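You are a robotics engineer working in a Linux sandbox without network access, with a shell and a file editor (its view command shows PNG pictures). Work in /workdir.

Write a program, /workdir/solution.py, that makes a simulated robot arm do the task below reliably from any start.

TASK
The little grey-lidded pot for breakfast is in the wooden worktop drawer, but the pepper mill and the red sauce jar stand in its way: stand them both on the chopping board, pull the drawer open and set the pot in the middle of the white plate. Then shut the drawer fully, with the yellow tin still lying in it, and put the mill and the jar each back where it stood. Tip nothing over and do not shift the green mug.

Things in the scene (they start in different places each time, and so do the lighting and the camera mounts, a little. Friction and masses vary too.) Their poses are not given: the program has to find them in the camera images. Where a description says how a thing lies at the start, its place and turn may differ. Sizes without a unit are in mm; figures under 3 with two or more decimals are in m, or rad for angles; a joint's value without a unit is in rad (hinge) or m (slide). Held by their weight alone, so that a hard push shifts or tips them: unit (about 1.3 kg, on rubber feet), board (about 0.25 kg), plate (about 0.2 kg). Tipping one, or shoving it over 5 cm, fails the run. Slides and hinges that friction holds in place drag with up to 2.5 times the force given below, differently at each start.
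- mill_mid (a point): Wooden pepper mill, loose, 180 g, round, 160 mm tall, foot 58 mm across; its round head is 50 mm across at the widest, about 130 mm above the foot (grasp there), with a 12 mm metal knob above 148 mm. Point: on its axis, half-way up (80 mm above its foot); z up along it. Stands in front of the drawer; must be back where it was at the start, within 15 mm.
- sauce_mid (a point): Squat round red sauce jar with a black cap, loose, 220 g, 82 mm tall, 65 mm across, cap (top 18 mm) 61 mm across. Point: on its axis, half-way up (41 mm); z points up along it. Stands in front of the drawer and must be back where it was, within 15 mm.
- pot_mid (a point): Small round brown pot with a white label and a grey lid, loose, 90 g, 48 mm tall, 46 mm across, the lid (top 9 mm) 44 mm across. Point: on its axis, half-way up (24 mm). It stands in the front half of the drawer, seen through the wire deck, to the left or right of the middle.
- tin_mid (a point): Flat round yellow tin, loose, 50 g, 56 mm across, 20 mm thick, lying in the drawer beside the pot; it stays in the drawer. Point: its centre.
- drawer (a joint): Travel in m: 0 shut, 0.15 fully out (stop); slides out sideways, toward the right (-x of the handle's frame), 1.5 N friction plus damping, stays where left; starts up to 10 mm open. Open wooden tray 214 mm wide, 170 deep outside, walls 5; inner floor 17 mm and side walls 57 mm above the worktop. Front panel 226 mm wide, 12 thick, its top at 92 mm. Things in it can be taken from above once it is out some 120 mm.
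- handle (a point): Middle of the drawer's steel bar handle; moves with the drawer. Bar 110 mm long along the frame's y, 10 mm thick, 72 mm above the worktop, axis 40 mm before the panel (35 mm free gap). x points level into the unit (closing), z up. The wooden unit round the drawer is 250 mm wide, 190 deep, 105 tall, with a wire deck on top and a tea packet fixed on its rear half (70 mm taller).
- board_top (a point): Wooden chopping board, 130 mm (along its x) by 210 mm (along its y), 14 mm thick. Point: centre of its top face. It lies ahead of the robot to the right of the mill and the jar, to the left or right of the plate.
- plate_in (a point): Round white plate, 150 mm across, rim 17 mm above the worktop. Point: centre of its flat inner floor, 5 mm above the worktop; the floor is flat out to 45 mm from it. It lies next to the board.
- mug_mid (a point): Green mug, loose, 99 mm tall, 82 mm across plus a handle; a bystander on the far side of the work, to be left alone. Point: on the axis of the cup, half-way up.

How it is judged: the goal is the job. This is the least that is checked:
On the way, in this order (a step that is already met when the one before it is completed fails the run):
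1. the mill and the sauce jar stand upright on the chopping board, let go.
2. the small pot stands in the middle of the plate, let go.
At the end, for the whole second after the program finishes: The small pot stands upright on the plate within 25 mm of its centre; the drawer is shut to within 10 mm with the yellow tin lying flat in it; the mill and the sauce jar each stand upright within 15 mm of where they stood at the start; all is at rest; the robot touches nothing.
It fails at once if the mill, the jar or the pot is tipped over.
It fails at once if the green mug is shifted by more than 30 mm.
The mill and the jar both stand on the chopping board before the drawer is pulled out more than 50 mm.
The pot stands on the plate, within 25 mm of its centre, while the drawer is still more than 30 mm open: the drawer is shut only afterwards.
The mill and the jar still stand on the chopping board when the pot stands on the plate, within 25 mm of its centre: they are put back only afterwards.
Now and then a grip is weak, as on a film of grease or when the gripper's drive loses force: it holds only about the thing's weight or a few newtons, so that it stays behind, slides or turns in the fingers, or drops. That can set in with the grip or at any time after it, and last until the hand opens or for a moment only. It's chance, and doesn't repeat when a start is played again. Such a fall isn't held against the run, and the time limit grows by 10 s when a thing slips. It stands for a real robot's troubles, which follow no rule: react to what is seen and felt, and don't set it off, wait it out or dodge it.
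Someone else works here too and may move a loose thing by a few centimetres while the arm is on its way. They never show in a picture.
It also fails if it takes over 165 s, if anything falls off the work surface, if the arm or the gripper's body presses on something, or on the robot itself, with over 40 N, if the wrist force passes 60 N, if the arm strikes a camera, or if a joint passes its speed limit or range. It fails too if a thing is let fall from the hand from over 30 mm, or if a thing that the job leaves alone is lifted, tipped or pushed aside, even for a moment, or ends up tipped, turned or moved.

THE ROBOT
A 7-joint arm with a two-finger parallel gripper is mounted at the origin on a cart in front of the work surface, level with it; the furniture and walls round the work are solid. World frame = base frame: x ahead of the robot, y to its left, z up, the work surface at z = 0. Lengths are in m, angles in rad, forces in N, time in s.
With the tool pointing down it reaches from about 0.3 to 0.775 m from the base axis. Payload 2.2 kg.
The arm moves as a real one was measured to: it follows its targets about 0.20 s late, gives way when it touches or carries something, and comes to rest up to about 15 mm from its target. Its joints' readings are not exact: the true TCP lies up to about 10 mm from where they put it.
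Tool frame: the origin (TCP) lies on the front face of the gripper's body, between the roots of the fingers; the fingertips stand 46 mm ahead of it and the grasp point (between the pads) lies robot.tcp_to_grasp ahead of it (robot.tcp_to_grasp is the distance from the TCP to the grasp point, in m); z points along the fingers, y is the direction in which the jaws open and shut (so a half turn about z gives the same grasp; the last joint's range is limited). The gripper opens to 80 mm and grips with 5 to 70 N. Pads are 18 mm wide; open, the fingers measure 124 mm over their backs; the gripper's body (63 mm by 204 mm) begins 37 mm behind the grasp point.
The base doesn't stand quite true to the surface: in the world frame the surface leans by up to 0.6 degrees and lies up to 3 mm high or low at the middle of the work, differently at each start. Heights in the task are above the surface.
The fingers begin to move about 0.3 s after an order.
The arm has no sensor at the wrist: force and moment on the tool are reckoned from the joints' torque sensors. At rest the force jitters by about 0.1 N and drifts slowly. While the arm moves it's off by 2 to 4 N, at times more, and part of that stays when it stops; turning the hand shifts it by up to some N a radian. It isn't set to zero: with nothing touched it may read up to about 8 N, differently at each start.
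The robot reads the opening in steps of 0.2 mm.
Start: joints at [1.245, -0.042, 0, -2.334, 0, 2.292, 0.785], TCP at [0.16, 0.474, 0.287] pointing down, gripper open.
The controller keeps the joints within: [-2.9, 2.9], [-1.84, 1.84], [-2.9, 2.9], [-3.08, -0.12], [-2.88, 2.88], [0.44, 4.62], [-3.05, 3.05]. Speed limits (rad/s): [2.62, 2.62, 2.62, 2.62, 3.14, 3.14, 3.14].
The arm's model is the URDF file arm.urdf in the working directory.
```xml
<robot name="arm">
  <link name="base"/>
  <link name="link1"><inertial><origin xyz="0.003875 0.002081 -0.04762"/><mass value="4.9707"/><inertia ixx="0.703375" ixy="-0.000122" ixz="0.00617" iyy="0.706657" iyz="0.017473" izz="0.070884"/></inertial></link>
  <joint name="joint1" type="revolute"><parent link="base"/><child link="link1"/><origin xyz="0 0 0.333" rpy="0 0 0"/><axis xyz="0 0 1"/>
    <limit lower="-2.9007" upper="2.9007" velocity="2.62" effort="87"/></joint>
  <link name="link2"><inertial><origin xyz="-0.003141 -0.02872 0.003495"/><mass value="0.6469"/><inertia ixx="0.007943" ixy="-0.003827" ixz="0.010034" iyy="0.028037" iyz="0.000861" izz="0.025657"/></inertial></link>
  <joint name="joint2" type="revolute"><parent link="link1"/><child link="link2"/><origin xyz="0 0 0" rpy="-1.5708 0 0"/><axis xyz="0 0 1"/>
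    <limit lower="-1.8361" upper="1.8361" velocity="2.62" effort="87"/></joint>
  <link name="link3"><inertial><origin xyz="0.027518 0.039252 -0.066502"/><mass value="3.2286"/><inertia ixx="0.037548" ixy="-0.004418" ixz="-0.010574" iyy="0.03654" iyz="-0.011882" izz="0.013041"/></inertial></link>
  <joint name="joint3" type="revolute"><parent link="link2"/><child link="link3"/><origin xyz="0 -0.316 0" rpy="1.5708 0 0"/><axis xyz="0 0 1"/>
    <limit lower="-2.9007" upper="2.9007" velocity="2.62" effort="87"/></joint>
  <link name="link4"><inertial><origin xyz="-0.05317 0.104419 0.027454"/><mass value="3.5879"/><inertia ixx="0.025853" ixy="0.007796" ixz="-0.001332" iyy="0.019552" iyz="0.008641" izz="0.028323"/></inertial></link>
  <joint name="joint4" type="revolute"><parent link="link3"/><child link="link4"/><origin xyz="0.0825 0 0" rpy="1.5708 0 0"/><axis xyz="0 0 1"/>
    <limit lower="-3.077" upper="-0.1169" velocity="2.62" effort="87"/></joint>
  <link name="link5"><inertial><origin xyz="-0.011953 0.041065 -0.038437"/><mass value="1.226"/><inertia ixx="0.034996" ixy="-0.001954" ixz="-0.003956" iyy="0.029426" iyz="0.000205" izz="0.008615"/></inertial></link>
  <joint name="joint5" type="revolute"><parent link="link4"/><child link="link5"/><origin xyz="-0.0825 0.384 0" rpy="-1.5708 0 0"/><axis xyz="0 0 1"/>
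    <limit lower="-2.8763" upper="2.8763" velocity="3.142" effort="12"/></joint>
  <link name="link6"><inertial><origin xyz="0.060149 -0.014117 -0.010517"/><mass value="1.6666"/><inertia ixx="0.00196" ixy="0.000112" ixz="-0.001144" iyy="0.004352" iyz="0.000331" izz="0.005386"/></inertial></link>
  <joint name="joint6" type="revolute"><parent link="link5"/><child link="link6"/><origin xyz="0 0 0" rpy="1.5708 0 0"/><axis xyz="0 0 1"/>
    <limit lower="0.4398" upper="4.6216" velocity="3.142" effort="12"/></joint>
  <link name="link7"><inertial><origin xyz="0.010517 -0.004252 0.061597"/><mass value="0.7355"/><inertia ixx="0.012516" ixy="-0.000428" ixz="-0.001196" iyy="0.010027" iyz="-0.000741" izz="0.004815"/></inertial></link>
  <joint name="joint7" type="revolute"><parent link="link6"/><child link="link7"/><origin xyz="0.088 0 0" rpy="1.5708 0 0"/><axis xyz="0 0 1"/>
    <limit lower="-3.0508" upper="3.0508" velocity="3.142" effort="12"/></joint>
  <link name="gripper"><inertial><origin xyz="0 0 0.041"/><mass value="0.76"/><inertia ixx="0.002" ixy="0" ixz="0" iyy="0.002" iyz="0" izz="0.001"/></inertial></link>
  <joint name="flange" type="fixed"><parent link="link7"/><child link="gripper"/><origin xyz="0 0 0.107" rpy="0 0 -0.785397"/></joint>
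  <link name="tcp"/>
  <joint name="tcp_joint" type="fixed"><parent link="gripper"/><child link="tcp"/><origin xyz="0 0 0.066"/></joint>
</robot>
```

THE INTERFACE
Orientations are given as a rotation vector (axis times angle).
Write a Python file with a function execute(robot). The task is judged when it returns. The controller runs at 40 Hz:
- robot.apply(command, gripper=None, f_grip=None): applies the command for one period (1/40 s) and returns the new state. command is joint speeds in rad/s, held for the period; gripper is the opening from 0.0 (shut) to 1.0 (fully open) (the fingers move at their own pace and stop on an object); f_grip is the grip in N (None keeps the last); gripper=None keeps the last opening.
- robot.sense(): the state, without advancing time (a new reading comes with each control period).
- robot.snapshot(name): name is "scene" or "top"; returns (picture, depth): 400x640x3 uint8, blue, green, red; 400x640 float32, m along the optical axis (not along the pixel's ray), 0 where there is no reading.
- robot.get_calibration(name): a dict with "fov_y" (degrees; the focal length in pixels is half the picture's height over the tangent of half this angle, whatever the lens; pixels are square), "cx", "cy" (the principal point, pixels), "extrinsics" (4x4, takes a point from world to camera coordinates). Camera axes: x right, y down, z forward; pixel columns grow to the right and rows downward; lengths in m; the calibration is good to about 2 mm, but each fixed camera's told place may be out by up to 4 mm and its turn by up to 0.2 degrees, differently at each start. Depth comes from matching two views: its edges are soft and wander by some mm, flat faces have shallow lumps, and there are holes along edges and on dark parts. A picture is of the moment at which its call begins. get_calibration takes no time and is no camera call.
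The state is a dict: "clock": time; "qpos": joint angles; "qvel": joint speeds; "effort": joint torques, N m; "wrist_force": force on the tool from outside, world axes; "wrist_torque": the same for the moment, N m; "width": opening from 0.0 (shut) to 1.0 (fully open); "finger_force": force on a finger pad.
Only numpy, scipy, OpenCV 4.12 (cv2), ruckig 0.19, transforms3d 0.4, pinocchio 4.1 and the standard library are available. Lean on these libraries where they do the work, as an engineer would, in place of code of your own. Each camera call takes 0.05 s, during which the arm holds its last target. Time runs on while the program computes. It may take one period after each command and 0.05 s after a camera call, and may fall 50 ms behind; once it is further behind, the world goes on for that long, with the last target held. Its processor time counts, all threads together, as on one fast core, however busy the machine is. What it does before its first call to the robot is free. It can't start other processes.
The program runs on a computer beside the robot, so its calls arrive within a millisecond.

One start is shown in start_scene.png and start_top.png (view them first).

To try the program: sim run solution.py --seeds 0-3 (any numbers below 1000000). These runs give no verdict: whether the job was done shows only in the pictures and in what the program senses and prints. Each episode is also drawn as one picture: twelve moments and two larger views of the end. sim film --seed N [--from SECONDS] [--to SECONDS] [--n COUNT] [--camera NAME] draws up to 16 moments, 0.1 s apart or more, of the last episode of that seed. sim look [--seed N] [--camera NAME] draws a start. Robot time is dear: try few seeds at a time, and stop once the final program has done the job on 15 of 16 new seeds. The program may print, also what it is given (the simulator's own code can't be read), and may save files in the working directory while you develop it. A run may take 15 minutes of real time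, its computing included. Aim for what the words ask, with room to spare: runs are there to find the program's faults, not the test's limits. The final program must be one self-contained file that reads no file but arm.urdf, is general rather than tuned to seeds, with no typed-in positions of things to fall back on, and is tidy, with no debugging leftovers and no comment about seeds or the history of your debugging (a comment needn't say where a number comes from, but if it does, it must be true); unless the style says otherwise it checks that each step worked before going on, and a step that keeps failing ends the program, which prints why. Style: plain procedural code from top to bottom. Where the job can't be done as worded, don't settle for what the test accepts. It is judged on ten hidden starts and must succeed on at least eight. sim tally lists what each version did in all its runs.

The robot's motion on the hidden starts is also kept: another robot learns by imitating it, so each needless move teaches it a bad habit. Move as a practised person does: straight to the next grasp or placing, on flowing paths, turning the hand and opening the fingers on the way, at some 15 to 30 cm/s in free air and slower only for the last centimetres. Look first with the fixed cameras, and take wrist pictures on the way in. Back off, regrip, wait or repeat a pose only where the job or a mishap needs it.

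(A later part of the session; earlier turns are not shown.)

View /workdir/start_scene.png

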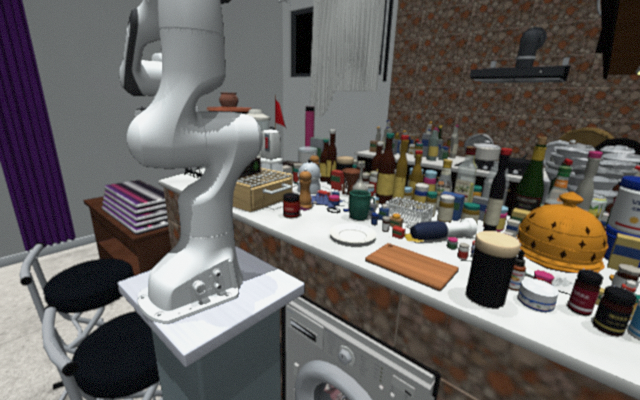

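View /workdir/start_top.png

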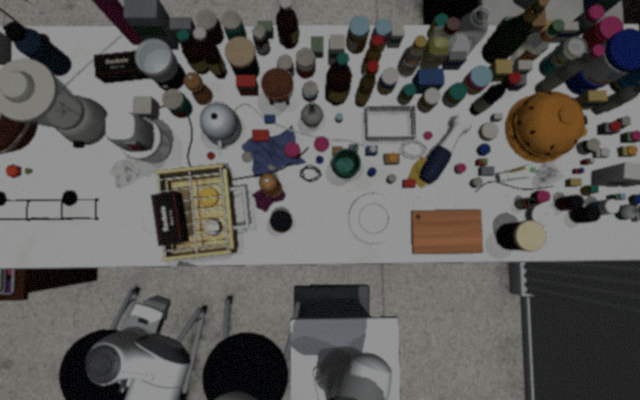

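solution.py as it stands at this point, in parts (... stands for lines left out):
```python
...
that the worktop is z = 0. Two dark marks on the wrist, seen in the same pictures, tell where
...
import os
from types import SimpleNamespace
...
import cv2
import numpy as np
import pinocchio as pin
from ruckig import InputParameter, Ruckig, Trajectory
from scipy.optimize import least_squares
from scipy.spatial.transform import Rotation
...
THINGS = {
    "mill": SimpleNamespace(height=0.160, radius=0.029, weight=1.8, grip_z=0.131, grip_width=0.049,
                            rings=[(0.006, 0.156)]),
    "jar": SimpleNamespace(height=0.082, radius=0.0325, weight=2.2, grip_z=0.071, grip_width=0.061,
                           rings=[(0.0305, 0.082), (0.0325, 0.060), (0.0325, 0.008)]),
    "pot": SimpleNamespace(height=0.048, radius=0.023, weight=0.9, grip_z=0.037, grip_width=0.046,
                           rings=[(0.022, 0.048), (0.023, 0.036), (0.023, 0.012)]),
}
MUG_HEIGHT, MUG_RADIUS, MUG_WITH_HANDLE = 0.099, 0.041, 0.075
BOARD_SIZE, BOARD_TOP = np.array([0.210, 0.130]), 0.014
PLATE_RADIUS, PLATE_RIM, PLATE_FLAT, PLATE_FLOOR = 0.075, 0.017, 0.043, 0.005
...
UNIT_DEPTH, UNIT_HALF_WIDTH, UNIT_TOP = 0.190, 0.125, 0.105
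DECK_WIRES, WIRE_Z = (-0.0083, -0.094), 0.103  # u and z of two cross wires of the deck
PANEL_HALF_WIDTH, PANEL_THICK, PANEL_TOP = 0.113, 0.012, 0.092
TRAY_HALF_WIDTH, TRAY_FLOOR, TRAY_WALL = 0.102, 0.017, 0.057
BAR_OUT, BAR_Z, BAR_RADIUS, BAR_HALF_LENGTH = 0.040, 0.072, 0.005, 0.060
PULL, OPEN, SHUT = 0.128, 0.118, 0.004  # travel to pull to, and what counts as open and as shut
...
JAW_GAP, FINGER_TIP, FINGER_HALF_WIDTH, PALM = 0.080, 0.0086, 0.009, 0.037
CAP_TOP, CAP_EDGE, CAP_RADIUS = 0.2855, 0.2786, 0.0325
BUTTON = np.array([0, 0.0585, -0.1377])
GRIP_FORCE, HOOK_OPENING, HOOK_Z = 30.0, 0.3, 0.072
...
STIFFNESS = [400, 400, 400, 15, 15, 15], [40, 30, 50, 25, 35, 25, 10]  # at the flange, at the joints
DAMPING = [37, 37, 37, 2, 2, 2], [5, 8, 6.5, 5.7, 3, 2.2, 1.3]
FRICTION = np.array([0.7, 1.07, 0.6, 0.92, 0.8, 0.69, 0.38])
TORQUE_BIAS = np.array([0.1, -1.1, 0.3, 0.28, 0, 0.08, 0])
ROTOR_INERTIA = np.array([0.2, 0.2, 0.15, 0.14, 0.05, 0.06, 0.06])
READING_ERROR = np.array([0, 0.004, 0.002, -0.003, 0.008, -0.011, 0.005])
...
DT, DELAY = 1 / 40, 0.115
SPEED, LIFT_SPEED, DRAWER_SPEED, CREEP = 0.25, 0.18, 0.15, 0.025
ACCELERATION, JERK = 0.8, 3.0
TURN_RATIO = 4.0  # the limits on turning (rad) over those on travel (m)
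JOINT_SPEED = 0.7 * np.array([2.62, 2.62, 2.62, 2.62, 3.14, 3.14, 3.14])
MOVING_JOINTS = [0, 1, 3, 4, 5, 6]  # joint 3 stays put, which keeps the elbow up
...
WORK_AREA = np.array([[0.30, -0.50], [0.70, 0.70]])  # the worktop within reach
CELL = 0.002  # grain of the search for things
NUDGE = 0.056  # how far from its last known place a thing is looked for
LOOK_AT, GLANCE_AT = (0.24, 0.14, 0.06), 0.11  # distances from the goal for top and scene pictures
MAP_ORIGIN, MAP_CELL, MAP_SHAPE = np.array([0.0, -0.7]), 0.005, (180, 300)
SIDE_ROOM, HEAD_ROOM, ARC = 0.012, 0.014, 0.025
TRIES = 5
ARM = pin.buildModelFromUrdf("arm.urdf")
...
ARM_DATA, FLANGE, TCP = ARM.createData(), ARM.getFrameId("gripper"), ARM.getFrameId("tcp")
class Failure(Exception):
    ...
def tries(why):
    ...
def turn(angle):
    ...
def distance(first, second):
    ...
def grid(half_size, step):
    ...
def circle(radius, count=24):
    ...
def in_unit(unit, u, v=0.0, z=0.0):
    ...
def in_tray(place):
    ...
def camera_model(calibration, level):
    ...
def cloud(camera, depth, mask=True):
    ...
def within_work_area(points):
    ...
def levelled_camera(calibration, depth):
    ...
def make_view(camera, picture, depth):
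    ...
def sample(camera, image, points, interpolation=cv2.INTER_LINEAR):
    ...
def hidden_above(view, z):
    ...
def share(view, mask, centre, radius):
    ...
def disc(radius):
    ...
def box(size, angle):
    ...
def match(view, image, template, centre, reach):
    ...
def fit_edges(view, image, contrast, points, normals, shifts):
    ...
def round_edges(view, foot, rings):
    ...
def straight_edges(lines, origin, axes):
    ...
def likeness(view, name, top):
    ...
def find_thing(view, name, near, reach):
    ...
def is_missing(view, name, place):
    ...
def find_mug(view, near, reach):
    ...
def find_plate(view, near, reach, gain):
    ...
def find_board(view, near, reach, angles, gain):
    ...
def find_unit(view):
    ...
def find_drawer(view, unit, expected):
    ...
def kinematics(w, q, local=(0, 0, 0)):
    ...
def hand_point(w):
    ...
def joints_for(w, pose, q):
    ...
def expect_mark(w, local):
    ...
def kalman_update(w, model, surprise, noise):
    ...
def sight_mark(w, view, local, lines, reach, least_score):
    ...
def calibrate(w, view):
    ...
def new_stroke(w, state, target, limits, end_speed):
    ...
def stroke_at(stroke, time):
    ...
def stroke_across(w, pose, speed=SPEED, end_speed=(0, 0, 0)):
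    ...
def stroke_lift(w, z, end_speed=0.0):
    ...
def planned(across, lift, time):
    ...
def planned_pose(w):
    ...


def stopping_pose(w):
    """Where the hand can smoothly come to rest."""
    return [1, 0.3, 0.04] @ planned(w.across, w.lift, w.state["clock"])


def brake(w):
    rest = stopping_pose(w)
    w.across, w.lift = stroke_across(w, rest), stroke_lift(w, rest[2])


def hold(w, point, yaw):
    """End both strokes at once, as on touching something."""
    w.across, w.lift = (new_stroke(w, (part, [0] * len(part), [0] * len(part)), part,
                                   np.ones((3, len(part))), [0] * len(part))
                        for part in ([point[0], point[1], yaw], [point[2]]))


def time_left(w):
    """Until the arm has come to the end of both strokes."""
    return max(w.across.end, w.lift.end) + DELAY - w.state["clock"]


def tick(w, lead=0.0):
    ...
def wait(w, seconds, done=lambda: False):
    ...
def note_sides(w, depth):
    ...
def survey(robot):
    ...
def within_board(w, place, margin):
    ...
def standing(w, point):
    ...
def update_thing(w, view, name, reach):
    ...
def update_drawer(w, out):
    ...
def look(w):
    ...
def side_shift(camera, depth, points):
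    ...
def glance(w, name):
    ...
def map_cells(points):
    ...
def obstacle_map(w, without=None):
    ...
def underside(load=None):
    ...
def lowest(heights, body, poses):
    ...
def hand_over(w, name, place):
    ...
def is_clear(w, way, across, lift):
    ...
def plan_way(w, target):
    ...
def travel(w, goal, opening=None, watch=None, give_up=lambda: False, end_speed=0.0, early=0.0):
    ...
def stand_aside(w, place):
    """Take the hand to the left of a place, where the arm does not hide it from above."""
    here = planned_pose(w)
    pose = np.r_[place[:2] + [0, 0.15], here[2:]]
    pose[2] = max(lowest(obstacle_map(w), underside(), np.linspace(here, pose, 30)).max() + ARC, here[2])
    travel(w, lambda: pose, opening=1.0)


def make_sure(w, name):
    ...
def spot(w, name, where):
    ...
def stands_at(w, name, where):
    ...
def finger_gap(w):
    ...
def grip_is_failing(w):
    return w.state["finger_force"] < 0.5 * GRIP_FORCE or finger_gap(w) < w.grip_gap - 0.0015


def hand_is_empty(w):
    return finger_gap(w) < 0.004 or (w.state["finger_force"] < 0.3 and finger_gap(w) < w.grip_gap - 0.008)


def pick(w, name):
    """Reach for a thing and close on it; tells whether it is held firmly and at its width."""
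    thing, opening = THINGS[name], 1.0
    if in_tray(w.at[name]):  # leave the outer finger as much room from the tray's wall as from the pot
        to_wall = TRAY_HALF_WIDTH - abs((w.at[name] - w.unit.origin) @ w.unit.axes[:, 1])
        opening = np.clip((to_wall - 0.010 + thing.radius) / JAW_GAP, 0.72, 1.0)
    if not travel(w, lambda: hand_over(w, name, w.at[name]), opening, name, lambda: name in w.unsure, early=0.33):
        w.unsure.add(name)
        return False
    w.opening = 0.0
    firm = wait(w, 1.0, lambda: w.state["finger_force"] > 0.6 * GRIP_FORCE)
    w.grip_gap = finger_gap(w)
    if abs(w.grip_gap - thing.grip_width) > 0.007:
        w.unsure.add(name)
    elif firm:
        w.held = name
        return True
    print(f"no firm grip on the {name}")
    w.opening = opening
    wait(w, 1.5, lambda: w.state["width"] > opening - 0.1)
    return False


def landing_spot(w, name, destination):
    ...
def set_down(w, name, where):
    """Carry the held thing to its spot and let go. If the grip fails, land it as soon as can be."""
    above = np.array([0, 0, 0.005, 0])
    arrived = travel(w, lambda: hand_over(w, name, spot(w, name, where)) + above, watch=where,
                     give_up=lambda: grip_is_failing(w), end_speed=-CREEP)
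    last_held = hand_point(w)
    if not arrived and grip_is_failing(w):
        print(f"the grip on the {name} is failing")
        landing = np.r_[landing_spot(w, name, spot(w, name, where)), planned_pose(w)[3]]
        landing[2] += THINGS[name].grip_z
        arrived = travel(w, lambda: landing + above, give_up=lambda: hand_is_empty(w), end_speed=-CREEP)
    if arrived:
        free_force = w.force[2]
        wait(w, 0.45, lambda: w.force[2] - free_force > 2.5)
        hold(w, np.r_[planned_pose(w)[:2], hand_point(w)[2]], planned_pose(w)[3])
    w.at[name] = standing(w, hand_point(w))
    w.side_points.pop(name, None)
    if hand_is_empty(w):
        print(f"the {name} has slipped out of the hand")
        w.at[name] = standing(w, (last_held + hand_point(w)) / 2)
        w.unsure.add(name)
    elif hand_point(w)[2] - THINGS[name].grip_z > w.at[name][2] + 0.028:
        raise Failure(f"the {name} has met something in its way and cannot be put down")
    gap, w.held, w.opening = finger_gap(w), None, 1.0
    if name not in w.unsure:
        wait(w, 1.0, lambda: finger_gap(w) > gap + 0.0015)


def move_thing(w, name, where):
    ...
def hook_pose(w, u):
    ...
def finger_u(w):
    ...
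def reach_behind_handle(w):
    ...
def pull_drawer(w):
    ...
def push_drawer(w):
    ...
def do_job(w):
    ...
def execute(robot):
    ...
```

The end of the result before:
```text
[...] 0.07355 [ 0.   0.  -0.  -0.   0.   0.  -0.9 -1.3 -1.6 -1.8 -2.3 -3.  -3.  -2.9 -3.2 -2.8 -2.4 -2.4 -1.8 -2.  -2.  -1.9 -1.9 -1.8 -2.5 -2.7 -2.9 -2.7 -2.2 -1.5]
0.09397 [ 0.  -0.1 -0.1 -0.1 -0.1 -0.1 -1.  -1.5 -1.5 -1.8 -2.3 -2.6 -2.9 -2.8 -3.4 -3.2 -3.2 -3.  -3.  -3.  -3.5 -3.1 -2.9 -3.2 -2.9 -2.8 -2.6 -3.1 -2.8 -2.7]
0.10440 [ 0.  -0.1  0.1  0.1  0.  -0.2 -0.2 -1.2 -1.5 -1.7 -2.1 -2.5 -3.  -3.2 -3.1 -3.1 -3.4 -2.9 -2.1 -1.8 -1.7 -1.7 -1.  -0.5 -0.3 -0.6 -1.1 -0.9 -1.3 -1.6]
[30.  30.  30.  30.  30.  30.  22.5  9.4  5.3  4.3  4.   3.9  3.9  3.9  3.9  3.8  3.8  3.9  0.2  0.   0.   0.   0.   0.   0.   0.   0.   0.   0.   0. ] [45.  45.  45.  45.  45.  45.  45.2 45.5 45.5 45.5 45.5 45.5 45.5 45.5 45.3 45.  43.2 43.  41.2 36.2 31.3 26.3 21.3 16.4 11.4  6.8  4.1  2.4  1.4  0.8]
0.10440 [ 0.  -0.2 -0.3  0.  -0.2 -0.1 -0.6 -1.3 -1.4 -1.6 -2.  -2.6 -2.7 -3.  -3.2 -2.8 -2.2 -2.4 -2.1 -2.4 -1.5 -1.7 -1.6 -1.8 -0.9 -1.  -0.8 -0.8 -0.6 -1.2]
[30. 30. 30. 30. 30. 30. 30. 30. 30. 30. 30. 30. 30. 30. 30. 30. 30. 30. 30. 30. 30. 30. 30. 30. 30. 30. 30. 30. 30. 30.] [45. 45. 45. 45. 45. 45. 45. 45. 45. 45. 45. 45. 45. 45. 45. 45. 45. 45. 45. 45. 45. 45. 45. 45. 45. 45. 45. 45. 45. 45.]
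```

```bash
cd /workdir && python3 - <<'E'
s=open('solution.py').read()
old=s[s.index("def brake(w):"):s.index("def hold(w, point, yaw):")]
s=s.replace(old,"")
s=s.replace('''def time_left(w):''','''def brake(w):
    """Bring the hand to rest: at once if it has only begun to rise, so that its load stays low."""
    pose, speed, _ = planned(w.across, w.lift, w.state["clock"])
    if speed[2] > 0 and np.linalg.norm(speed[:2]) < 0.06:
        hold(w, pose, pose[3])
    else:
        rest = stopping_pose(w)
        w.across, w.lift = stroke_across(w, rest), stroke_lift(w, rest[2])


def time_left(w):''')
s=s.replace('''def pick(w, name):
    """Reach for a thing and close on it; tells whether it is held firmly and at its width."""
    thing, opening = THINGS[name], 1.0
    if in_tray(w.at[name]):  # leave the outer finger as much room from the tray's wall as from the pot
        to_wall = TRAY_HALF_WIDTH - abs((w.at[name] - w.unit.origin) @ w.unit.axes[:, 1])
        opening = np.clip((to_wall - 0.010 + thing.radius) / JAW_GAP, 0.72, 1.0)
''','''def opening_round(w, name):
    """Fully open; in the tray, with the outer finger as far from the wall as from the thing."""
    if not in_tray(w.at[name]):
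        return 1.0
    to_wall = TRAY_HALF_WIDTH - abs((w.at[name] - w.unit.origin) @ w.unit.axes[:, 1])
    return np.clip((to_wall - 0.010 + THINGS[name].radius) / JAW_GAP, 0.72, 1.0)


def pick(w, name):
    """Reach for a thing and close on it; tells whether it is held firmly and at its width."""
    opening = opening_round(w, name)
''')
s=s.replace("abs(w.grip_gap - thing.grip_width)","abs(w.grip_gap - THINGS[name].grip_width)")
s=s.replace("gap, w.held, w.opening = finger_gap(w), None, 1.0","gap, w.held, w.opening = finger_gap(w), None, opening_round(w, name)")
s=s.replace("    travel(w, lambda: pose, opening=1.0)","    travel(w, lambda: pose)")
open('solution.py','w').write(s)
f=open('faulttail.py').read()
a=f.index("_PLANS=");b=f.index("_F=Simple")
f=f[:a]+"""_PLANS={'0.10058':[('mill',0,.12,'weak'),('pot',0,.15,'weak'),('jar',1,.25,'weak'),('mill',1,.7,'weak')],
        '0.09623':[('jar',0,1.0,'drop'),('pot',0,.5,'weak'),('mill',1,.3,'drop')]}
"""+f[b:]
open('faulttail.py','w').write(f)
E
python3 fake.py 4 | tail -8; cat solution.py devtail.py faulttail.py > fault.py && rm -f data/shots_0.09749* data/shots_0.09580* data/shots_0.10058* data/shots_0.09623* && sim run fault.py --seeds 5,9; python3 rep.py 0.10058 0.09623
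```

```text
data/cap_0.06982.pkl 1.88 33.27499999999857 0.0072424904374502 [0.00608749 0.00826345 0.00539635] [91.71639009 91.71639009] 1.2829208325760388
data/cap_0.07355.pkl 1.56 34.72499999999931 0.00754671785986291 [0.00606208 0.00778512 0.00492555] [90.4016757 90.4016757] 1.331561292050324
data/cap_0.08220.pkl 1.56 32.049999999997944 0.0070523265008264465 [0.00490672 0.00811895 0.00568808] [89.74765642 89.74765642] 1.3392572944963792
data/cap_0.08736.pkl 1.6 30.949999999998127 0.007190699119694399 [0.00467083 0.0075852  0.00493237] [88.45410951 88.45410951] 1.3351940676349285
seed 5: ran (14.96 s, 0.26 s of it while the program computed)
  peaks (forces smoothed over 0.04 s; joint_speed as a share of its limit): {'wrist_N': 5.14, 'joint_speed': 0.26}
  printed:
    key 0.09623
      imitating ('jar', 0, 1.0, 'drop') at 11.43
    the grip on the jar is failing
    the jar has slipped out of the hand
    Stopped: the jar is not to be seen standing upright
seed 9: ran (52.88 s, 0.26 s of it while the program computed)
  peaks (forces smoothed over 0.04 s; joint_speed as a share of its limit): {'wrist_N': 6.89, 'joint_speed': 0.26}; upsets: ['board was moved 22 mm at 8.3 s']
  printed:
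    key 0.10058
      imitating ('mill', 0, 0.12, 'weak') at 3.86
    the grip on the mill is failing
      imitating ('pot', 0, 0.15, 'weak') at 22.68
    the grip on the pot is failing
      imitating ('jar', 1, 0.25, 'weak') at 34.31
    the grip on the jar is failing
      imitating ('mill', 1, 0.7, 'weak') at 43.31
    the grip on the mill is failing
    Done: drawer 1 mm out; pot 1 mm from its spot, jar 1 mm from its spot, mill 3 mm from its spot
seed 5 drawn, picture: /workdir/pics/film_29_5.png
seed 9 drawn, picture: /workdir/pics/film_29_9.png
2 run
== 0.10058 errors [ -0.4   5.    1.4  -1.4  11.6 -12.3   4.9   4.    1.   -2.6   0.3  -1.3  -0.3] first tick 0.3833
  0.36-3.73 pick ['mill'] True [542.2 147.5 130.3] 47.3
  3.73-3.88 travel [] False [542.2 147.6 130.3] 47.7
  3.73-5.13 set_down ['mill', 'board'] None [542.6 147.7 129.8] 51.1
  5.13-6.08 pick ['mill'] True [540.7 147.1 129.3] 47.3
  6.08-9.48 set_down ['mill', 'board'] None [ 468.3 -342.5  142.5] 49.3
  9.48-12.96 pick ['jar'] True [423.2 154.1  70. ] 60.2
  12.96-16.16 set_down ['jar', 'board'] None [ 438.6 -256.7   82.5] 62.3
  19.16-20.56 pull_drawer [] None [484.7 125.9  71.1] 24.0
  20.56-22.53 pick ['pot'] True [425.1 223.3  54.2] 45.2
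  22.53-22.71 travel [] False [425.2 223.3  54.2] 45.5
  22.53-23.83 set_down ['pot', 'plate'] None [426.7 224.3  54.1] 47.3
  23.83-24.43 pick ['pot'] True [426.6 224.3  54.1] 45.2
  24.43-27.06 set_down ['pot', 'plate'] None [507.5  21.1  40.4] 47.3
  28.71-30.33 push_drawer [] None [469.9 267.2  72.5] 24.0
  30.33-34.06 pick ['jar'] True [ 436.2 -257.2   84.5] 60.2
  34.06-34.33 travel [] False [ 436.4 -257.3   86.3] 60.7
  34.06-35.28 set_down ['jar', 'home'] None [ 437.3 -257.6   84.2] 62.5
  35.28-35.86 pick ['jar'] True [ 437.3 -257.6   84.2] 60.2
  35.86-38.93 set_down ['jar', 'home'] None [424.2 153.5  71.7] 62.5
  38.93-42.61 pick ['mill'] True [ 468.9 -342.9  145. ] 47.3
  42.61-43.33 travel [] False [ 480.2 -285.7  210.2] 47.7
  42.61-45.51 set_down ['mill', 'home'] None [ 469.6 -341.2  145.4] 51.1
  45.51-46.51 pick ['mill'] True [ 468.6 -340.2  145.1] 47.3
  46.51-49.88 set_down ['mill', 'home'] None [540.9 149.6 132.3] 49.3
  49.88-51.51 stand_aside [] None [540.6 299.7 207.6] 80.0
  grip mill first contact offset 2.4
  grip mill first contact offset 0.1
  grip jar first contact offset 2.1
  grip pot first contact offset 0.4
  grip pot first contact offset 0.4
  grip jar first contact offset 0.8
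  grip jar first contact offset 0.0
  grip mill first contact offset 0.1
  grip mill first contact offset 1.2
  glances [('2.5', array([-2.,  0.]), '0.01'), ('11.9', array([0., 0.]), '0.00'), ('32.9', array([-2.,  0.]), '0.01'), ('41.2', array([0., 0.]), '0.00')]
  look 1.81 +0.075 cpu 0.223 out 8.0  1 
  look 11.28 +0.075 cpu 0.255 out 8.0  7 {'mill': array([ -72.7, -488.3,   14. ]), 'board': array([-18., -24.,   0.])}
  look 11.68 +0.075 cpu 0.247 out 7.5  8 {'board': array([-2., 14.,  0.])}
  look 17.91 +0.075 cpu 0.227 out 8.0  13 {'jar': array([  12.8, -409.9,   14. ])}
  look 20.43 +0.075 cpu 0.236 out 125.3  16 {'pot': array([  10.4, -116.9,    0. ])}
  look 27.96 +0.075 cpu 0.232 out 125.3  20 {'pot': array([  80.6, -202.6,  -12. ])}
  look 40.58 +0.075 cpu 0.247 out 1.0  27 {'jar': array([-14.1, 409.2, -14. ])}
  look 50.61 +0.075 cpu 0.186 out 0.5  34 {'mill': array([ 71.5, 490.3, -14. ])}
== 0.09623 errors [ -0.6   6.2   1.1  -0.3  10.2 -12.    5.3  -1.1   0.5  -3.   -0.2   0.2  -0.2] first tick 0.3833
  0.36-3.06 pick ['mill'] True [406.5 253.5 130.2] 47.3
  3.06-6.61 set_down ['mill', 'board'] None [ 413.  -294.3  143.9] 49.1
  6.61-10.43 pick ['jar'] True [507.  276.4  69.7] 60.2
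  10.43-11.76 travel [] False [462.4  76.1 146.3] 60.2
  11.76-12.26 travel [] False [450.1 -19.2 149.7] 52.0
  10.43-12.26 set_down ['jar', 'board'] None [450.1 -19.2 149.7] 52.0
  12.26-13.58 stand_aside [] None [455.9 178.6 145.9] 80.0
  grip mill first contact offset 2.5
  grip jar first contact offset 0.8
  glances [('1.8', array([-2.,  0.]), '0.02'), ('9.4', array([2., 2.]), '0.02')]
  look 1.13 +0.075 cpu 0.197 out 1.0  1 
  look 8.68 +0.075 cpu 0.205 out 0.0  7 {'mill': array([   6.6, -546. ,   14. ])}
  look 12.73 +0.075 cpu 0.212 out 0.5 {'jar'} 10 {'jar': array([ -51.2, -246.7,    0. ])}
  look 13.08 +0.075 cpu 0.269 out 1.0 {'jar'} 11 {'plate': array([  2., -19.,   0.])}
  look 13.58 +0.075 cpu 0.244 out 1.0 {'jar'} 12
```

View /workdir/pics/film_29_5.png

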